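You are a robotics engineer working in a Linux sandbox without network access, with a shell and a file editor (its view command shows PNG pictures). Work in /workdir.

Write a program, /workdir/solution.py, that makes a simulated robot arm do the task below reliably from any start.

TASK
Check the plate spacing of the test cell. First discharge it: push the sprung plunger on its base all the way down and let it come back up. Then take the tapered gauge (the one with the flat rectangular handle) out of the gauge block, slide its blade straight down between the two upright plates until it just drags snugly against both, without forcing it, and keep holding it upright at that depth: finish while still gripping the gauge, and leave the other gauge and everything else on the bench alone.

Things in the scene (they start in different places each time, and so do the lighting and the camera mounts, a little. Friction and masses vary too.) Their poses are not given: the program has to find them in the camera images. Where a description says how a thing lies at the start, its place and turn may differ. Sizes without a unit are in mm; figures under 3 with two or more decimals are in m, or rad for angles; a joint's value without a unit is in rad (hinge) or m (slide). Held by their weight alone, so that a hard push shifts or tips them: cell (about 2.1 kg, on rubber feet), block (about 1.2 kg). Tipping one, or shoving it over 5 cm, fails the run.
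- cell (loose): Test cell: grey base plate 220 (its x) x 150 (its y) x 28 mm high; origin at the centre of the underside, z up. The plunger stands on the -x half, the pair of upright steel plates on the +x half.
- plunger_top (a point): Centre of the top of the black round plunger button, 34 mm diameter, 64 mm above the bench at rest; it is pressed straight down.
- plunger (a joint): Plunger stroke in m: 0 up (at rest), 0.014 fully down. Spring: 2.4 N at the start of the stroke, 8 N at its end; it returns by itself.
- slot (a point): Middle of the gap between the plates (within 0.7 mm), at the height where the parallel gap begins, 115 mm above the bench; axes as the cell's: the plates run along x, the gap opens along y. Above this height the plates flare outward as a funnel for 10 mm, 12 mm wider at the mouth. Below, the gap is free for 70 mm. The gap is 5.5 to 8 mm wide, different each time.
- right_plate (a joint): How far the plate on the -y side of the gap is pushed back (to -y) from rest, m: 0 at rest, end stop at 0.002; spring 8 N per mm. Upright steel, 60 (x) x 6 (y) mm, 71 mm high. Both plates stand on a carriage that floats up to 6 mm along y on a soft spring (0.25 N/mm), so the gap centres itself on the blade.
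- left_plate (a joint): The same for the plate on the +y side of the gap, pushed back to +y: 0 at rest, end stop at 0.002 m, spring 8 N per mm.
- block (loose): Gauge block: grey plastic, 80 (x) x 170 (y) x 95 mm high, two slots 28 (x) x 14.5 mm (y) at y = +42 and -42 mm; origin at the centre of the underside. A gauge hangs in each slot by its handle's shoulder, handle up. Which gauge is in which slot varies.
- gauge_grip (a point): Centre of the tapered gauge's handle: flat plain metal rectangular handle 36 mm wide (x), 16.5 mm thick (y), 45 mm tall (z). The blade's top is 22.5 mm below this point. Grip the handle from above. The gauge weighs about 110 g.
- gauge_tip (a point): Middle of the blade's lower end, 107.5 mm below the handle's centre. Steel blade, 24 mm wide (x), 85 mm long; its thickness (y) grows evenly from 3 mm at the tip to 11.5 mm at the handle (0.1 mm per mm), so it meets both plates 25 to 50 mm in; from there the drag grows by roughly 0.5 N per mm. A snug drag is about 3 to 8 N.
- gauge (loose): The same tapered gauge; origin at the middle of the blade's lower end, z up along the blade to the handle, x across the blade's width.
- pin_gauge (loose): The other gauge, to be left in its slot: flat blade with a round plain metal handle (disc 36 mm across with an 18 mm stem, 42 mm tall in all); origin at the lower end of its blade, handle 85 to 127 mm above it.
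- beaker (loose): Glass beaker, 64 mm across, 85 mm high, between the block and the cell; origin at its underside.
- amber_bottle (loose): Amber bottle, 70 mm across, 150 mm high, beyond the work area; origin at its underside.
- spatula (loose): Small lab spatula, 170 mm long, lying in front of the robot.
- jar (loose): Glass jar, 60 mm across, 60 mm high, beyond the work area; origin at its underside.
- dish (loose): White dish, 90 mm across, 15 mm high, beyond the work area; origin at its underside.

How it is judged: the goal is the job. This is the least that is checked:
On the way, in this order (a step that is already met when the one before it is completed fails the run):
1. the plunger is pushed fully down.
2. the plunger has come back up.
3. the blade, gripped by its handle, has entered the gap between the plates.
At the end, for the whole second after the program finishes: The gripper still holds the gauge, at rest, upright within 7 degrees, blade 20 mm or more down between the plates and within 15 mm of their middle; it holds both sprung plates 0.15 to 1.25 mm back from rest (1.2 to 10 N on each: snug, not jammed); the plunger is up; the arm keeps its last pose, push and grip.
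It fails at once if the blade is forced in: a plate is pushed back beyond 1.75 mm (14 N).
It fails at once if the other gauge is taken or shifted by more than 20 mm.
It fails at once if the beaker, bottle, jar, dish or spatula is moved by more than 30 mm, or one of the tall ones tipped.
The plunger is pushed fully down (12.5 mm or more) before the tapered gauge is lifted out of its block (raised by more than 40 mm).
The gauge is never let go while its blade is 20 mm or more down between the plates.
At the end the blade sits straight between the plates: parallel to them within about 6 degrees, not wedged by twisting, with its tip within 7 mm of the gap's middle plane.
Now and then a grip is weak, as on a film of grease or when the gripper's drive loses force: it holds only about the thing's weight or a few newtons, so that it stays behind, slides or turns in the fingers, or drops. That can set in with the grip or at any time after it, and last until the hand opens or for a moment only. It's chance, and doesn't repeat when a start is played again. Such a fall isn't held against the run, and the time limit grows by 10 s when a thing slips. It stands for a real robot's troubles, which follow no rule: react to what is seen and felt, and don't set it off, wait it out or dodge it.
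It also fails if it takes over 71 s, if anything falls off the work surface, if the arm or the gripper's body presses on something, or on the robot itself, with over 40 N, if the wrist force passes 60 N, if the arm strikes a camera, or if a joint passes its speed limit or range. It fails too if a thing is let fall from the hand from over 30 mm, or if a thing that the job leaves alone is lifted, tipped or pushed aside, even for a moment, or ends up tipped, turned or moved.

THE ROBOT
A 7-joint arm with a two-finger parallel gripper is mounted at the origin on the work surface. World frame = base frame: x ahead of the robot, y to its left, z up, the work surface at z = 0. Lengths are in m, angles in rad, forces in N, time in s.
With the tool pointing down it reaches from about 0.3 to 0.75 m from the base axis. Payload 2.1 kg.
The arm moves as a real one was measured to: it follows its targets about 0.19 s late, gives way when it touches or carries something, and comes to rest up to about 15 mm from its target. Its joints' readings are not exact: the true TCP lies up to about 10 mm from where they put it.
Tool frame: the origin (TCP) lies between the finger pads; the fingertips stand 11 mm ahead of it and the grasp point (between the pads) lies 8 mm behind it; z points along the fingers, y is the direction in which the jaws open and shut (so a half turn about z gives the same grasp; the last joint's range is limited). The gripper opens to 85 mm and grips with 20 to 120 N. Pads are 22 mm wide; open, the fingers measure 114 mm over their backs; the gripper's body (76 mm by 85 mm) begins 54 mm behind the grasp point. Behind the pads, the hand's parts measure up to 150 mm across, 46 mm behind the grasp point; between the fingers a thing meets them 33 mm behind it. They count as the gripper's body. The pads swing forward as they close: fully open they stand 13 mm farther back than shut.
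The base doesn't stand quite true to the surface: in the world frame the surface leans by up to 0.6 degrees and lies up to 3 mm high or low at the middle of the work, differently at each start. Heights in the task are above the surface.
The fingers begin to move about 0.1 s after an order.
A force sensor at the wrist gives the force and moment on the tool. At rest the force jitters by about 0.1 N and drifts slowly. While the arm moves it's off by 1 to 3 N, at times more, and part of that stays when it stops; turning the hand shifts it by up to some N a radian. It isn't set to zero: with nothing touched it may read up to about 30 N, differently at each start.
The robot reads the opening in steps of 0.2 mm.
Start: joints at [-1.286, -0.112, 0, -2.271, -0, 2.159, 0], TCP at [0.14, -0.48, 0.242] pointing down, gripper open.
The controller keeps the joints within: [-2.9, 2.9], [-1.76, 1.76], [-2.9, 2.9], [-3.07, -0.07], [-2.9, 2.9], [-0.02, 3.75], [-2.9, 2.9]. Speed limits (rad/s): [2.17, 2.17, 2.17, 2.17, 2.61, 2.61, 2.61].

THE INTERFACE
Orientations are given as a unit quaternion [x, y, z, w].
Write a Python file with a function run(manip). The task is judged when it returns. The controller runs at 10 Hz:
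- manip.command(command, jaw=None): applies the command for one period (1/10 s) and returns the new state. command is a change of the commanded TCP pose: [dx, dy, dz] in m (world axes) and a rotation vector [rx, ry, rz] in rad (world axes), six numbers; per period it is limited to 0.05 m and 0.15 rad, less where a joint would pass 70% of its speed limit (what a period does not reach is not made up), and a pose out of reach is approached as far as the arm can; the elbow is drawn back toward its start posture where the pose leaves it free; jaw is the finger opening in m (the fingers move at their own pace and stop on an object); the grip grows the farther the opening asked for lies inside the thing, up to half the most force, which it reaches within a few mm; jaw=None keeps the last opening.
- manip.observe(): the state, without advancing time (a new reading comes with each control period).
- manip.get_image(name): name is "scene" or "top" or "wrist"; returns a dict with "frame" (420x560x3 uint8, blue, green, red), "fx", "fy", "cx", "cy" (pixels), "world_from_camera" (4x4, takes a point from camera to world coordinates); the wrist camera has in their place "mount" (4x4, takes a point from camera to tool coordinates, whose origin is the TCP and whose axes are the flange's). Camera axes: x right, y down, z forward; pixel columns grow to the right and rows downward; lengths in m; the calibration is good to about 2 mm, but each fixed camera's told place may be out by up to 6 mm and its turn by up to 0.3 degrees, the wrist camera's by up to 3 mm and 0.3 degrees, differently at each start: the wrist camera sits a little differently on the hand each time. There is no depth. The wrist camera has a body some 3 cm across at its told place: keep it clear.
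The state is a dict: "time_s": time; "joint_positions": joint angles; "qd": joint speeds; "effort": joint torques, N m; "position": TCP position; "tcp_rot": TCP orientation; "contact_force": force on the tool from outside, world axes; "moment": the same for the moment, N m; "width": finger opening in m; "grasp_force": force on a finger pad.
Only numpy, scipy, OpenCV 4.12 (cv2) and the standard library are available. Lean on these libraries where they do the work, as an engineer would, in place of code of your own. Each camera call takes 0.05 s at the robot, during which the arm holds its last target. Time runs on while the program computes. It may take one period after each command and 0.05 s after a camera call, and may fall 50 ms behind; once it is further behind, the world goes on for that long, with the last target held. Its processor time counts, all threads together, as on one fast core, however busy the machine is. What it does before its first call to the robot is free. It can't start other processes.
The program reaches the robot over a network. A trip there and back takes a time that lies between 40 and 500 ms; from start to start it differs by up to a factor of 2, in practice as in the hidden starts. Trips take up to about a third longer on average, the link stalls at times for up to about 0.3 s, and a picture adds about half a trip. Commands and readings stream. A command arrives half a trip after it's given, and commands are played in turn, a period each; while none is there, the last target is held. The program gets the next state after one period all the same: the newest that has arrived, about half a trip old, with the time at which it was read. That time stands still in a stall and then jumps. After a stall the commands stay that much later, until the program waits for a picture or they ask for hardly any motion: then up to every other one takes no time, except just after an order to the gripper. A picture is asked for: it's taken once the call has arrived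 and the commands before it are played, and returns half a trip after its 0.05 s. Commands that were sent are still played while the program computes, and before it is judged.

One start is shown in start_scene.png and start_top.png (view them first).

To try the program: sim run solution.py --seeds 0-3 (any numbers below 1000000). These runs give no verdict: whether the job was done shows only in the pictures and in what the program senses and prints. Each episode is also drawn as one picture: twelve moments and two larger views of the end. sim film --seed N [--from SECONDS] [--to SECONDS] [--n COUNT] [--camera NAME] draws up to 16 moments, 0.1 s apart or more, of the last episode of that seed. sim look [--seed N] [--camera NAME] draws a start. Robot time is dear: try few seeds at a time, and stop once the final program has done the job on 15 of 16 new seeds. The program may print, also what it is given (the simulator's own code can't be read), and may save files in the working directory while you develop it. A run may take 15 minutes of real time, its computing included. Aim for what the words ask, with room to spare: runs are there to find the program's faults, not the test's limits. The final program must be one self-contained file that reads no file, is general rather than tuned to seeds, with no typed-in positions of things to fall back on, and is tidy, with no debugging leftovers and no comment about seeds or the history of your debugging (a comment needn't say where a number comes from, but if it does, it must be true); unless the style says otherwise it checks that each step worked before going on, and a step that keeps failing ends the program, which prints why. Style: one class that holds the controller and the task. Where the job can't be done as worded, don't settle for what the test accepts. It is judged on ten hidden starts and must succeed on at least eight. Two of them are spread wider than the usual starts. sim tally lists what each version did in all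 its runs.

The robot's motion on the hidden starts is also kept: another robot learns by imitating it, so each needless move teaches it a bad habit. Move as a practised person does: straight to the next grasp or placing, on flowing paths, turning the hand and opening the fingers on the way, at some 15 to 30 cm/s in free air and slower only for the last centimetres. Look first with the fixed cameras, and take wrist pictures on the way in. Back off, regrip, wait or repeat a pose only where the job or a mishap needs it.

View /workdir/start_scene.png

View /workdir/start_top.png

```bash
cd /workdir; ls -la; sim --help; sim run --help; sim look --help; sim film --help; nproc; python3 --version
```

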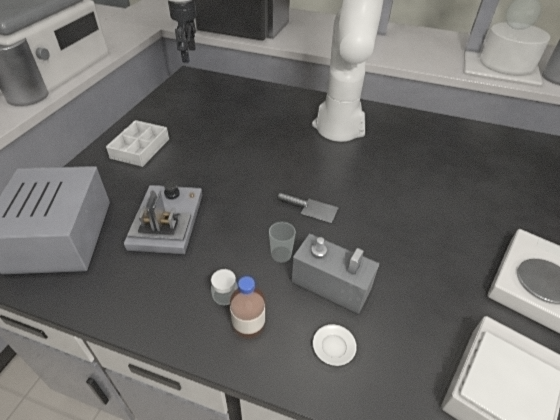

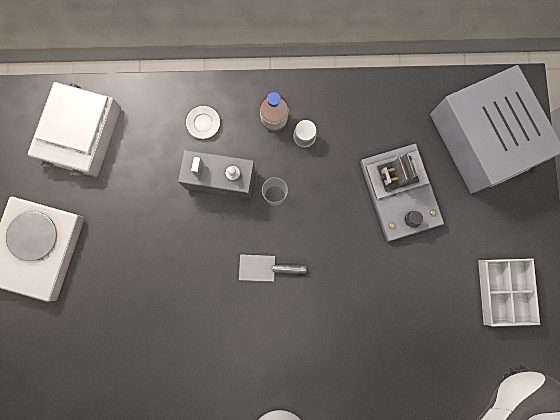

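```text
total 636
drwxr-xr-x  3 agent agent   4096 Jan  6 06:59 .
drwxr-xr-x 23 root  root    4096 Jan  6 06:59 ..
drwxr-xr-x  2 agent agent   4096 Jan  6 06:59 pics
-rw-r--r--  1 agent agent 317029 Jan  1  1970 start_scene.png
-rw-r--r--  1 agent agent 317589 Jan  1  1970 start_top.png
usage: sim [-h] {run,look,film,tally} ...

positional arguments:
  {run,look,film,tally}

options:
  -h, --help            show this help message and exit
usage: sim run [-h] [--seeds SEEDS] [--film] program

positional arguments:
  program

options:
  -h, --help     show this help message and exit
  --seeds SEEDS
  --film
usage: sim look [-h] [--seed SEED] [--camera CAMERA]

options:
  -h, --help       show this help message and exit
  --seed SEED
  --camera CAMERA
usage: sim film [-h] [--seed SEED] [--from START] [--to STOP] [--n N]
                [--camera CAMERA]

options:
  -h, --help       show this help message and exit
  --seed SEED
  --from START
  --to STOP
  --n N
  --camera CAMERA
4
Python 3.13.15
```

```bash
cd /workdir; for s in 0 1 2; do for c in scene top wrist; do sim look --seed $s --camera $c; done; done; ls -la pics; sim tally
```

```text
picture: /workdir/pics/look_1.png
picture: /workdir/pics/look_2.png
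picture: /workdir/pics/look_3.png
picture: /workdir/pics/look_4.png
picture: /workdir/pics/look_5.png
picture: /workdir/pics/look_6.png
picture: /workdir/pics/look_7.png
picture: /workdir/pics/look_8.png
picture: /workdir/pics/look_9.png
total 2672
drwxr-xr-x 2 agent agent   4096 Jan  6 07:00 .
drwxr-xr-x 3 agent agent   4096 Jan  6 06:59 ..
-rw-r--r-- 1 agent agent 320948 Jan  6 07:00 look_1.png
-rw-r--r-- 1 agent agent 322087 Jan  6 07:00 look_2.png
-rw-r--r-- 1 agent agent 263184 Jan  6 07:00 look_3.png
-rw-r--r-- 1 agent agent 327209 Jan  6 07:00 look_4.png
-rw-r--r-- 1 agent agent 325464 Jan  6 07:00 look_5.png
-rw-r--r-- 1 agent agent 246603 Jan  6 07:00 look_6.png
-rw-r--r-- 1 agent agent 325688 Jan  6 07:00 look_7.png
-rw-r--r-- 1 agent agent 320348 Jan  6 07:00 look_8.png
-rw-r--r-- 1 agent agent 257934 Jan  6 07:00 look_9.png
no runs yet
```

```bash
cd /workdir; python3 -c "
import cv2,numpy as np
r=[np.hstack([cv2.imread(f'pics/look_{3*i+j+1}.png') for j in range(3)]) for i in range(3)]
cv2.imwrite('m.png',np.vstack(r)); print(r[0].shape)"
```

View /workdir/m.png

```text
(420, 1680, 3)
```

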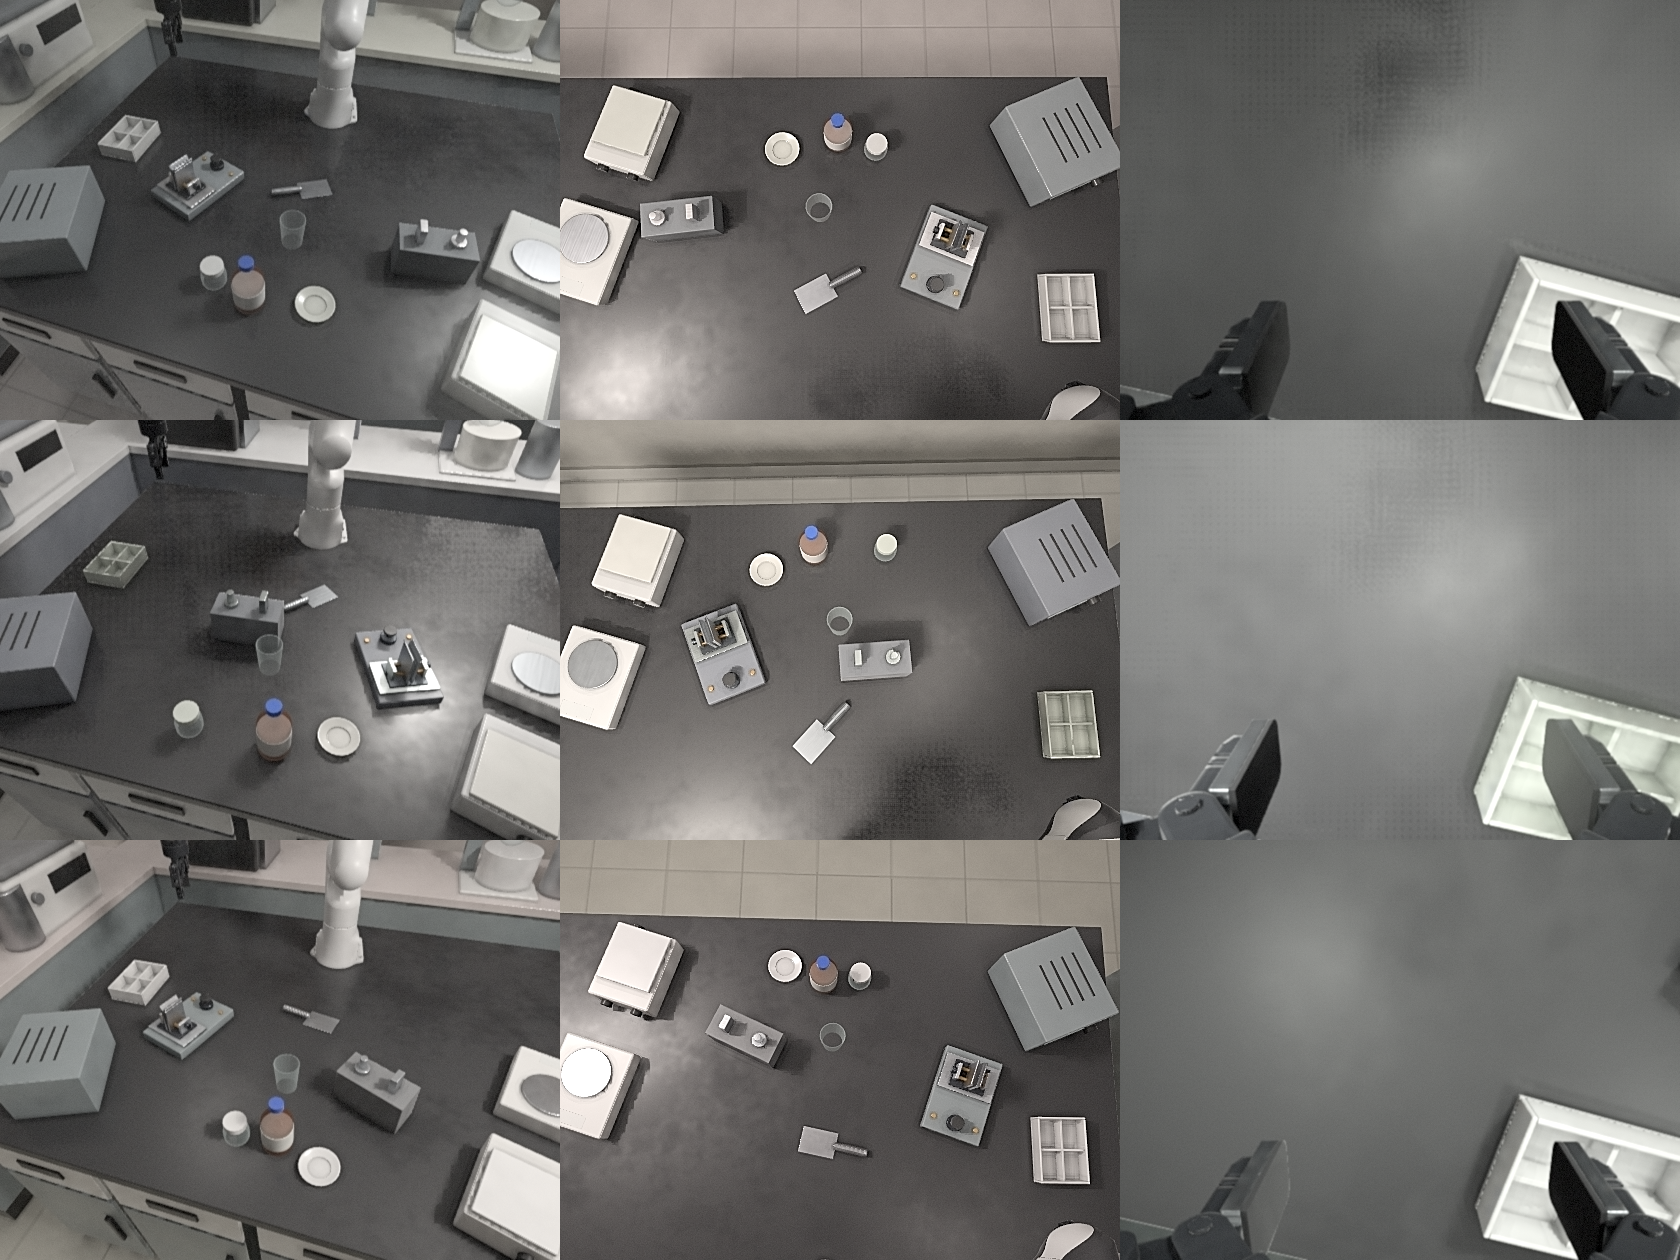

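```bash
cd /workdir; mkdir -p data; cat > grab.py <<'E'
import pickle,os,time,glob
import numpy as np
def run(m):
    s=m.observe()
    d={n:m.get_image(n) for n in ('top','scene','wrist')}
    d['state']=m.observe()
    k=len(glob.glob('/workdir/data/g*.pkl'))
    pickle.dump(d,open(f'/workdir/data/g{time.time_ns()}.pkl','wb'))
    np.set_printoptions(precision=4,suppress=True)
    print(s); print(d['state']['time_s'])
    for n in ('top','scene','wrist'): print(n,{k:v for k,v in d[n].items() if k!='frame'})
E
time sim run grab.py --seeds 0-1; ls data; ls pics
```

```text
seed 0: ran (1.64 s)
  peaks (forces smoothed over 0.04 s; joint_speed as a share of its limit): {'wrist_N': 0.08, 'joint_speed': 0.0}
  printed:
    {'time_s': 0.0, 'joint_positions': array([-1.286 , -0.112 ,  0.    , -2.2727, -0.    ,  2.1592,  0.    ]), 'qd': array([-0.001 , -0.    , -0.0002,  0.0005,  0.001 ,  0.0012,  0.0001]), 'effort': array([ -0.0418, -26.1208,  -0.1433,  22.6545,   0.5814,   2.5011,
             0.0402]), 'position': array([ 0.1403, -0.4792,  0.2417]), 'tcp_rot': array([ 0.8003, -0.5996, -0.0006, -0.0004]), 'contact_force': array([  3.7189,   7.1866, -12.04  ]), 'moment': array([ 0.2322, -0.0077,  0.0657]), 'grasp_force': 0.0, 'width': 0.085344}
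    0.3167
    top {'fx': 482.88492746039645, 'fy': 482.88492746039645, 'cx': 282.48805324686526, 'cy': 207.57481307506805, 'world_from_camera': array([[-0.0073, -0.9843,  0.1762,  0.3776],
           [-1.    ,  0.0079,  0.0024, -0.0367],
           [-0.0038, -0.1761, -0.9844,  1.2211],
           [ 0.    ,  0.    ,  0.    ,  1.    ]])}
    scene {'fx': 402.3346649778839, 'fy': 402.3346649778839, 'cx': 277.5014437911271, 'cy': 213.09507546545268, 'world_from_camera': array([[-0.2884,  0.7   , -0.6533,  1.2062],
           [ 0.9574,  0.2197, -0.1872,  0.1657],
           [ 0.0125, -0.6795, -0.7336,  0.8105],
           [ 0.    ,  0.    ,  0.    ,  1.    ]])}
    wrist {'fx': 457.13446897908466, 'fy': 457.13446897908466, 'cx': 284.4158171155743, 'cy': 207.79001516774846, 'mount': array([[-0.0003,  0.9496,  0.3134, -0.0822],
           [-1.    , -0.0002, -0.0003,  0.005 ],
           [-0.0003, -0.3134,  0.9496, -0.1324],
           [ 0.    ,  0.    ,  0.    ,  1.    ]])}
seed 1: ran (1.71 s)
  peaks (forces smoothed over 0.04 s; joint_speed as a share of its limit): {'wrist_N': 0.04, 'joint_speed': 0.0}
  printed:
    {'time_s': 0.0, 'joint_positions': array([-1.286 , -0.112 ,  0.    , -2.2727,  0.    ,  2.1592, -0.    ]), 'qd': array([-0.001 , -0.0005,  0.0006, -0.0001,  0.0002,  0.0009,  0.0007]), 'effort': array([  0.2132, -26.2035,   0.1361,  22.6295,   0.5877,   2.4951,
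             0.0393]), 'position': array([ 0.1403, -0.4792,  0.2417]), 'tcp_rot': array([ 0.8003, -0.5996, -0.0006, -0.0004]), 'contact_force': array([ 1.0809, -6.8235, -3.1039]), 'moment': array([ 0.0162, -0.0123,  0.0203]), 'grasp_force': 0.0, 'width': 0.085344}
    0.3833
    top {'fx': 482.88492746039645, 'fy': 482.88492746039645, 'cx': 282.48805324686526, 'cy': 207.57481307506805, 'world_from_camera': array([[-0.0199, -0.9841,  0.1765,  0.3702],
           [-0.9998,  0.0202,  0.0002, -0.0187],
           [-0.0037, -0.1764, -0.9843,  1.2411],
           [ 0.    ,  0.    ,  0.    ,  1.    ]])}
    scene {'fx': 402.3346649778839, 'fy': 402.3346649778839, 'cx': 277.5014437911271, 'cy': 213.09507546545268, 'world_from_camera': array([[-0.2448,  0.6919, -0.6793,  1.2152],
           [ 0.9695,  0.1809, -0.1652,  0.1492],
           [ 0.0086, -0.699 , -0.7151,  0.763 ],
           [ 0.    ,  0.    ,  0.    ,  1.    ]])}
    wrist {'fx': 457.13446897908466, 'fy': 457.13446897908466, 'cx': 284.4158171155743, 'cy': 207.79001516774846, 'mount': array([[-0.0003,  0.9496,  0.3134, -0.0822],
           [-1.    , -0.0002, -0.0003,  0.005 ],
           [-0.0003, -0.3134,  0.9496, -0.1324],
           [ 0.    ,  0.    ,  0.    ,  1.    ]])}
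2 run
g1799218843441237330.pkl
g1799218843497856115.pkl
look_1.png
look_2.png
look_3.png
look_4.png
look_5.png
look_6.png
look_7.png
look_8.png
look_9.png

real	0m3.599s
user	0m0.019s
sys	0m0.011s
```

```bash
cd /workdir; rm data/*; cat > grab.py <<'E'
import pickle,time
def run(m):
    d={n:m.get_image(n) for n in ('top','scene','wrist')}
    d['state']=m.observe()
    pickle.dump(d,open(f'/workdir/data/g{time.time_ns()}.pkl','wb'))
E
for s in $(seq 0 23); do sim run grab.py --seeds $s >/dev/null; mv data/g1*.pkl data/s$s.pkl; done; ls data; python3 -c "
import cv2,numpy as np,pickle
D=[pickle.load(open(f'data/s{i}.pkl','rb')) for i in range(24)]
for k in range(2):
  r=[np.hstack([D[12*k+3*i+j]['top']['frame'][40:360] for j in range(3)]) for i in range(4)]
  cv2.imwrite(f'm{k}.png',np.vstack(r))"; sim tally
```

View /workdir/m0.png

View /workdir/m1.png

```text
s0.pkl
s1.pkl
s10.pkl
s11.pkl
s12.pkl
s13.pkl
s14.pkl
s15.pkl
s16.pkl
s17.pkl
s18.pkl
s19.pkl
s2.pkl
s20.pkl
s21.pkl
s22.pkl
s23.pkl
s3.pkl
s4.pkl
s5.pkl
s6.pkl
s7.pkl
s8.pkl
s9.pkl
version 1, grab.py: 2 runs, on seeds 0-1; peak wrist force 0 N, highest fall 0 mm, largest shift of a thing to be left alone 0 mm
version 2, grab.py: 24 runs, on seeds 0-23; peak wrist force 0 N, highest fall 0 mm, largest shift of a thing to be left alone 0 mm
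The program as it stands hasn't run.
```

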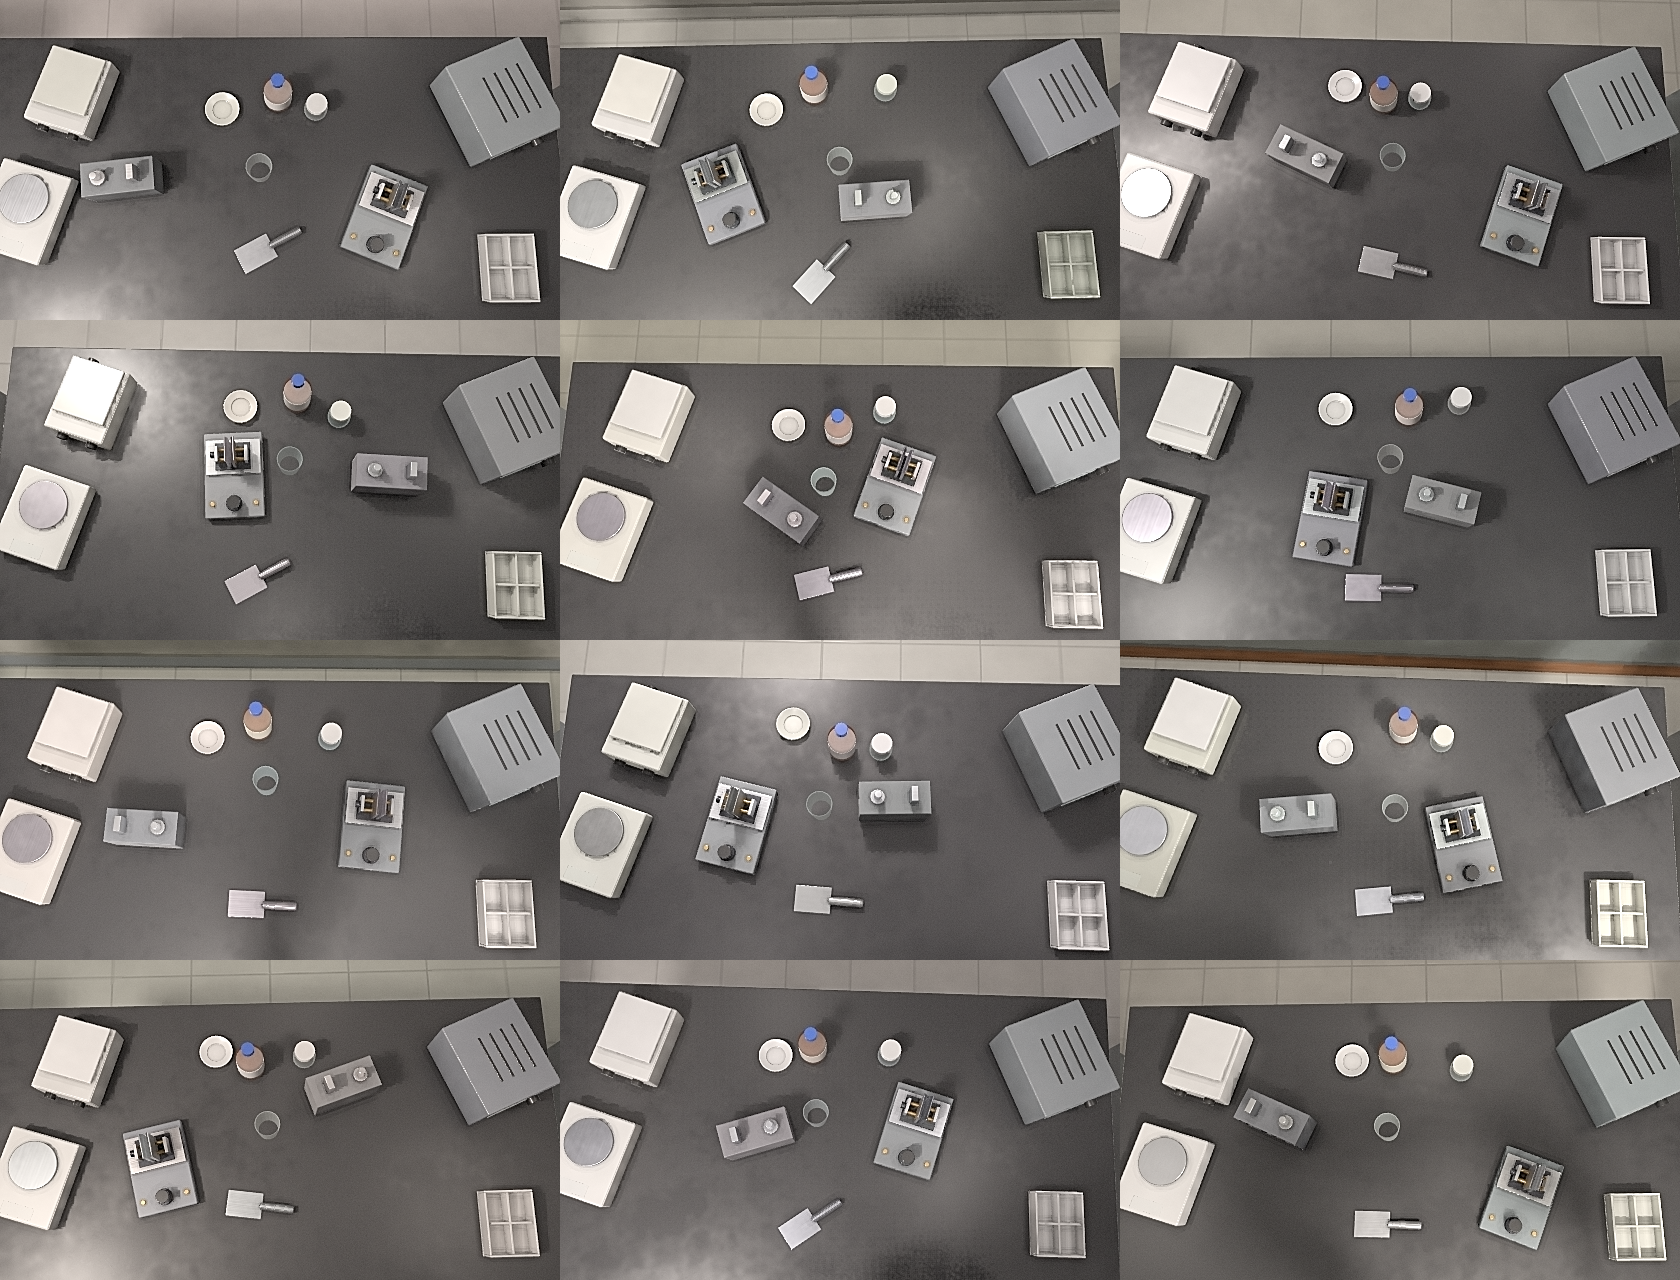

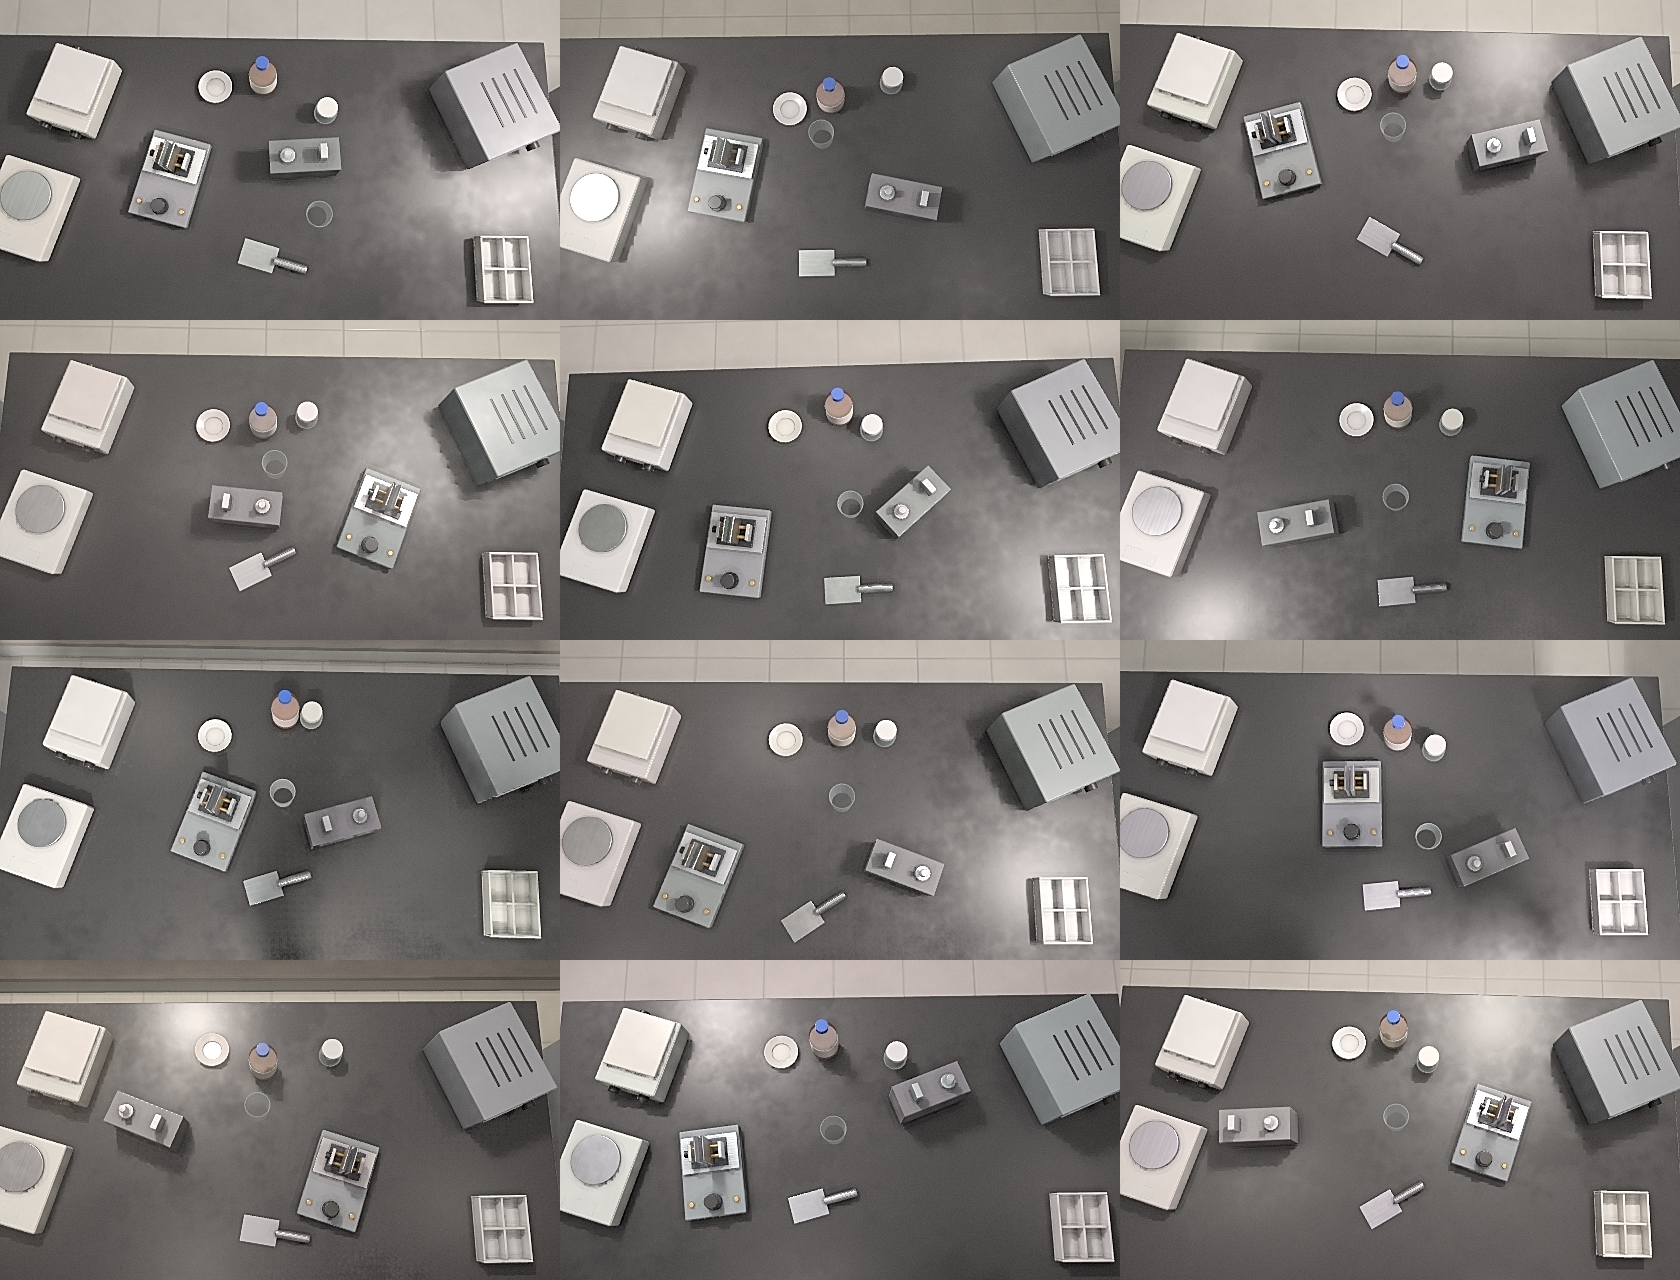

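```bash
cd /workdir; python3 -c "
import cv2,numpy as np,pickle
D=[pickle.load(open(f'data/s{i}.pkl','rb')) for i in range(24)]
def c(i,n,u,v): return cv2.resize(D[i][n]['frame'][v-65:v+65,u-65:u+65],None,fx=4,fy=4,interpolation=cv2.INTER_CUBIC)
cv2.imwrite('m.png',np.vstack([np.hstack([c(0,'top',385,255),c(0,'top',120,218),c(3,'top',235,195)]),np.hstack([c(0,'scene',198,185),c(0,'scene',435,250),c(1,'scene',400,245)])]))
for i in (0,3):
  for n,(u,v,z) in dict(a=(376,283,.064),b=(130,209,.14)).items():
    c=D[0]['top'];T=c['world_from_camera'];r=T[:3,:3]@[(u-c['cx'])/c['fx'],(v-c['cy'])/c['fy'],1];print(T[:3,3]+r*(z-T[2,3])/r[2])
"
```

View /workdir/m.png

```text
[ 0.40165053 -0.25380951  0.064     ]
[0.57060681 0.31304078 0.14      ]
[ 0.40165053 -0.25380951  0.064     ]
[0.57060681 0.31304078 0.14      ]
```

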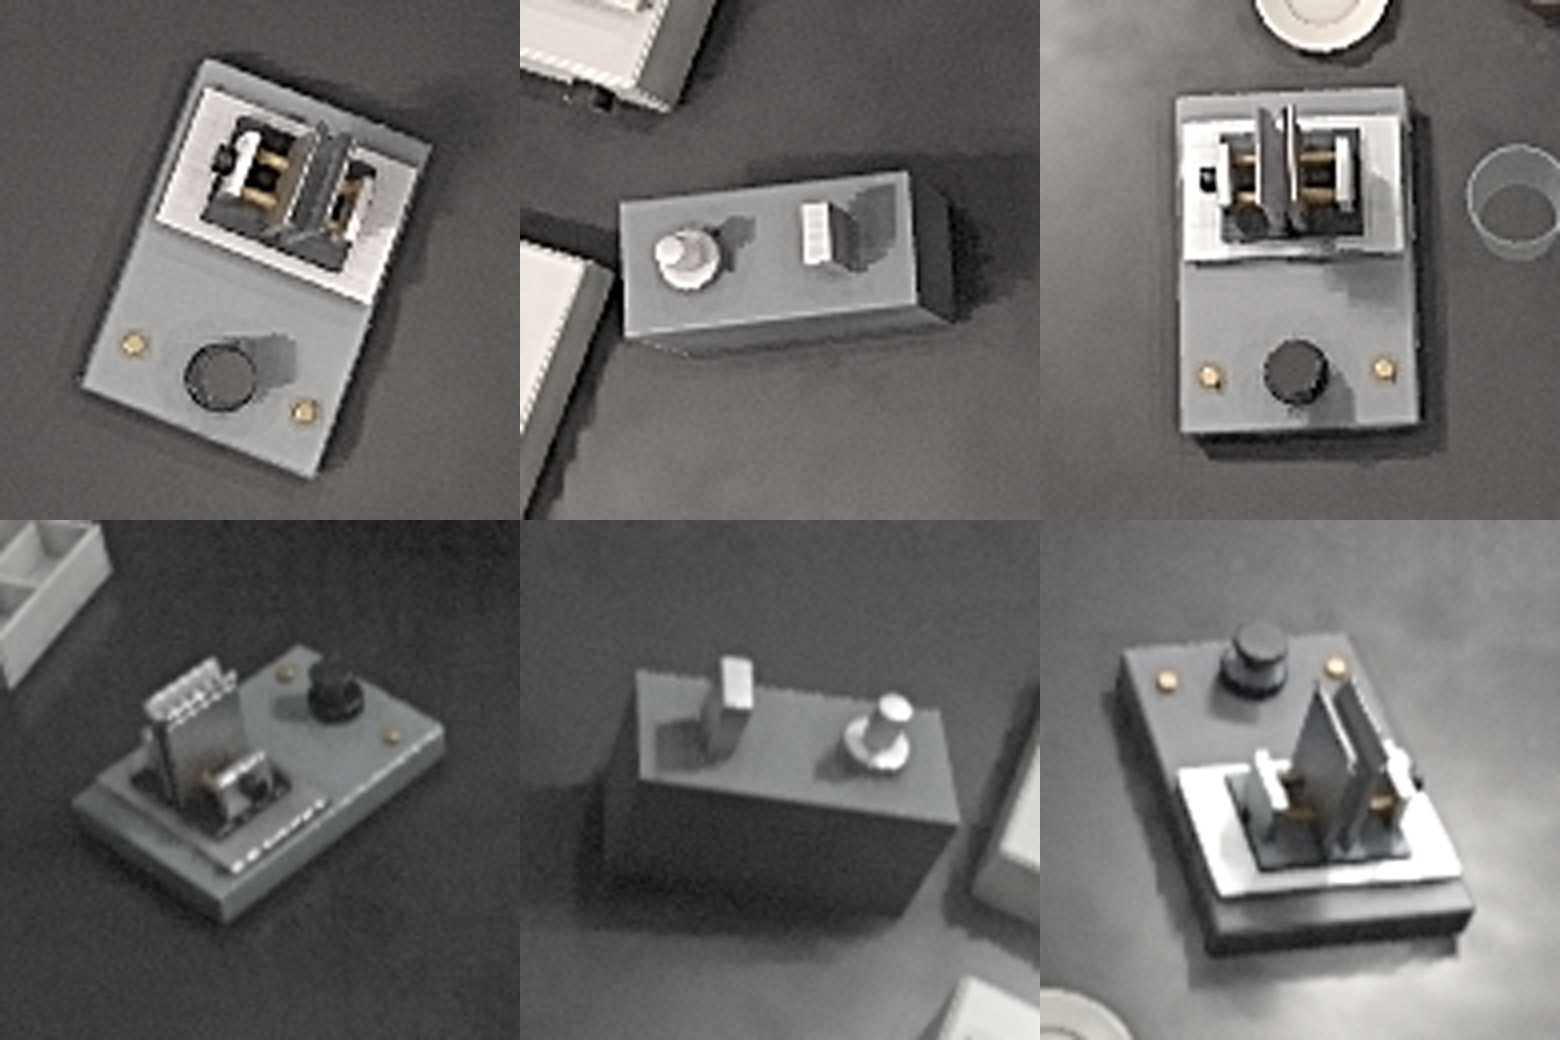

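```bash
cd /workdir; cat > ex1.py <<'E'
import pickle,numpy as np
from scipy.spatial.transform import Rotation as R
def run(m):
    s=m.observe(); P=s['position'].copy(); Q=R.from_quat(s['tcp_rot']); log=[]; pics=[]
    def step(p,q,jaw=None):
        nonlocal P,Q
        s=m.command(np.r_[p-P,(q*Q.inv()).as_rotvec()],jaw); P,Q=p,q
        log.append((P.copy(),Q.as_quat(),jaw,s)); return s
    def go(p,yaw,T,jaw=None,hold=8):
        p0,q0=P.copy(),Q; q1=R.from_euler('z',yaw)*R.from_euler('x',np.pi); rv=(q1*q0.inv()).as_rotvec(); n=int(T*10)
        for i in range(1,n+1):
            u=i/n; u=u*u*(3-2*u); step(p0+(np.array(p)-p0)*u,R.from_rotvec(rv*u)*q0,jaw)
        for i in range(hold): step(P,Q)
    def pic(n='wrist'):
        a=m.observe(); im=m.get_image(n); pics.append((n,im,a,m.observe()))
    yaw=np.radians(-21); ex=np.array([np.cos(yaw),np.sin(yaw),0]); ey=np.array([-ex[1],ex[0],0]); pl=np.array([.4017,-.2538,0]); Z=np.array([0,0,1.])
    go(pl+.2*Z,yaw,2,0); pic(); pic('scene'); pic('top')
    go(pl+.11*Z,yaw,1); pic()
    for i in range(60):
        s=step(P-.0015*Z,Q)
        if i==0: f0=s['contact_force'][2]
        if s['contact_force'][2]-f0>16: break
    for i in range(5): step(P,Q)
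    pic()
    go(pl+.2*Z,yaw,1,.085,0)
    go(pl+.115*ex+.24*Z,yaw,1); pic()
    go(pl+.115*ex+.17*Z,yaw,1); pic()
    go(pl+.115*ex+.2*Z+.07*ey,yaw,1); pic()
    go(pl+.07*ex+.2*Z+.0*ey,yaw+1.3,2); pic()
    g=np.array([.5706,.313,0])
    go(g+.23*Z,.1,3,.05); pic()
    go(g+.17*Z,.1,1); pic()
    for i in range(30): step(P+.0005*np.array([0,1,0]),Q)
    for i in range(30): step(P-.0005*np.array([0,1,0]),Q)
    pickle.dump((log,pics),open('/workdir/data/ex1.pkl','wb'))
E
sim run ex1.py --seeds 0; python3 -c "
import cv2,numpy as np,pickle
log,pics=pickle.load(open('data/ex1.pkl','rb'))
w=[p[1]['frame'] for p in pics if p[0]=='wrist']; print(len(w),[(p[2]['time_s'],p[3]['time_s']) for p in pics])
cv2.imwrite('m.png',np.vstack([np.hstack(w[3*i:3*i+3]) for i in range(3)]))"; python3 -c "import matplotlib"
```

View /workdir/m.png

```text
seed 0: ran (33.3 s)
  peaks (forces smoothed over 0.04 s; joint_speed as a share of its limit): {'wrist_N': 20.3, 'joint_speed': 0.41}
seed 0 drawn, picture: /workdir/pics/film_27_0.png
1 run
9 [(2.7833, 2.9), (2.9, 3.0167), (3.0167, 3.125), (4.925, 5.0417), (9.9417, 10.1167), (12.9167, 13.0333), (14.8333, 14.9583), (16.7583, 16.8833), (19.6833, 19.7917), (23.5917, 23.7083), (25.5083, 25.8)]
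Traceback (most recent call last):
  File "<string>", line 1, in <module>
    import matplotlib
ModuleNotFoundError: No module named 'matplotlib'
```

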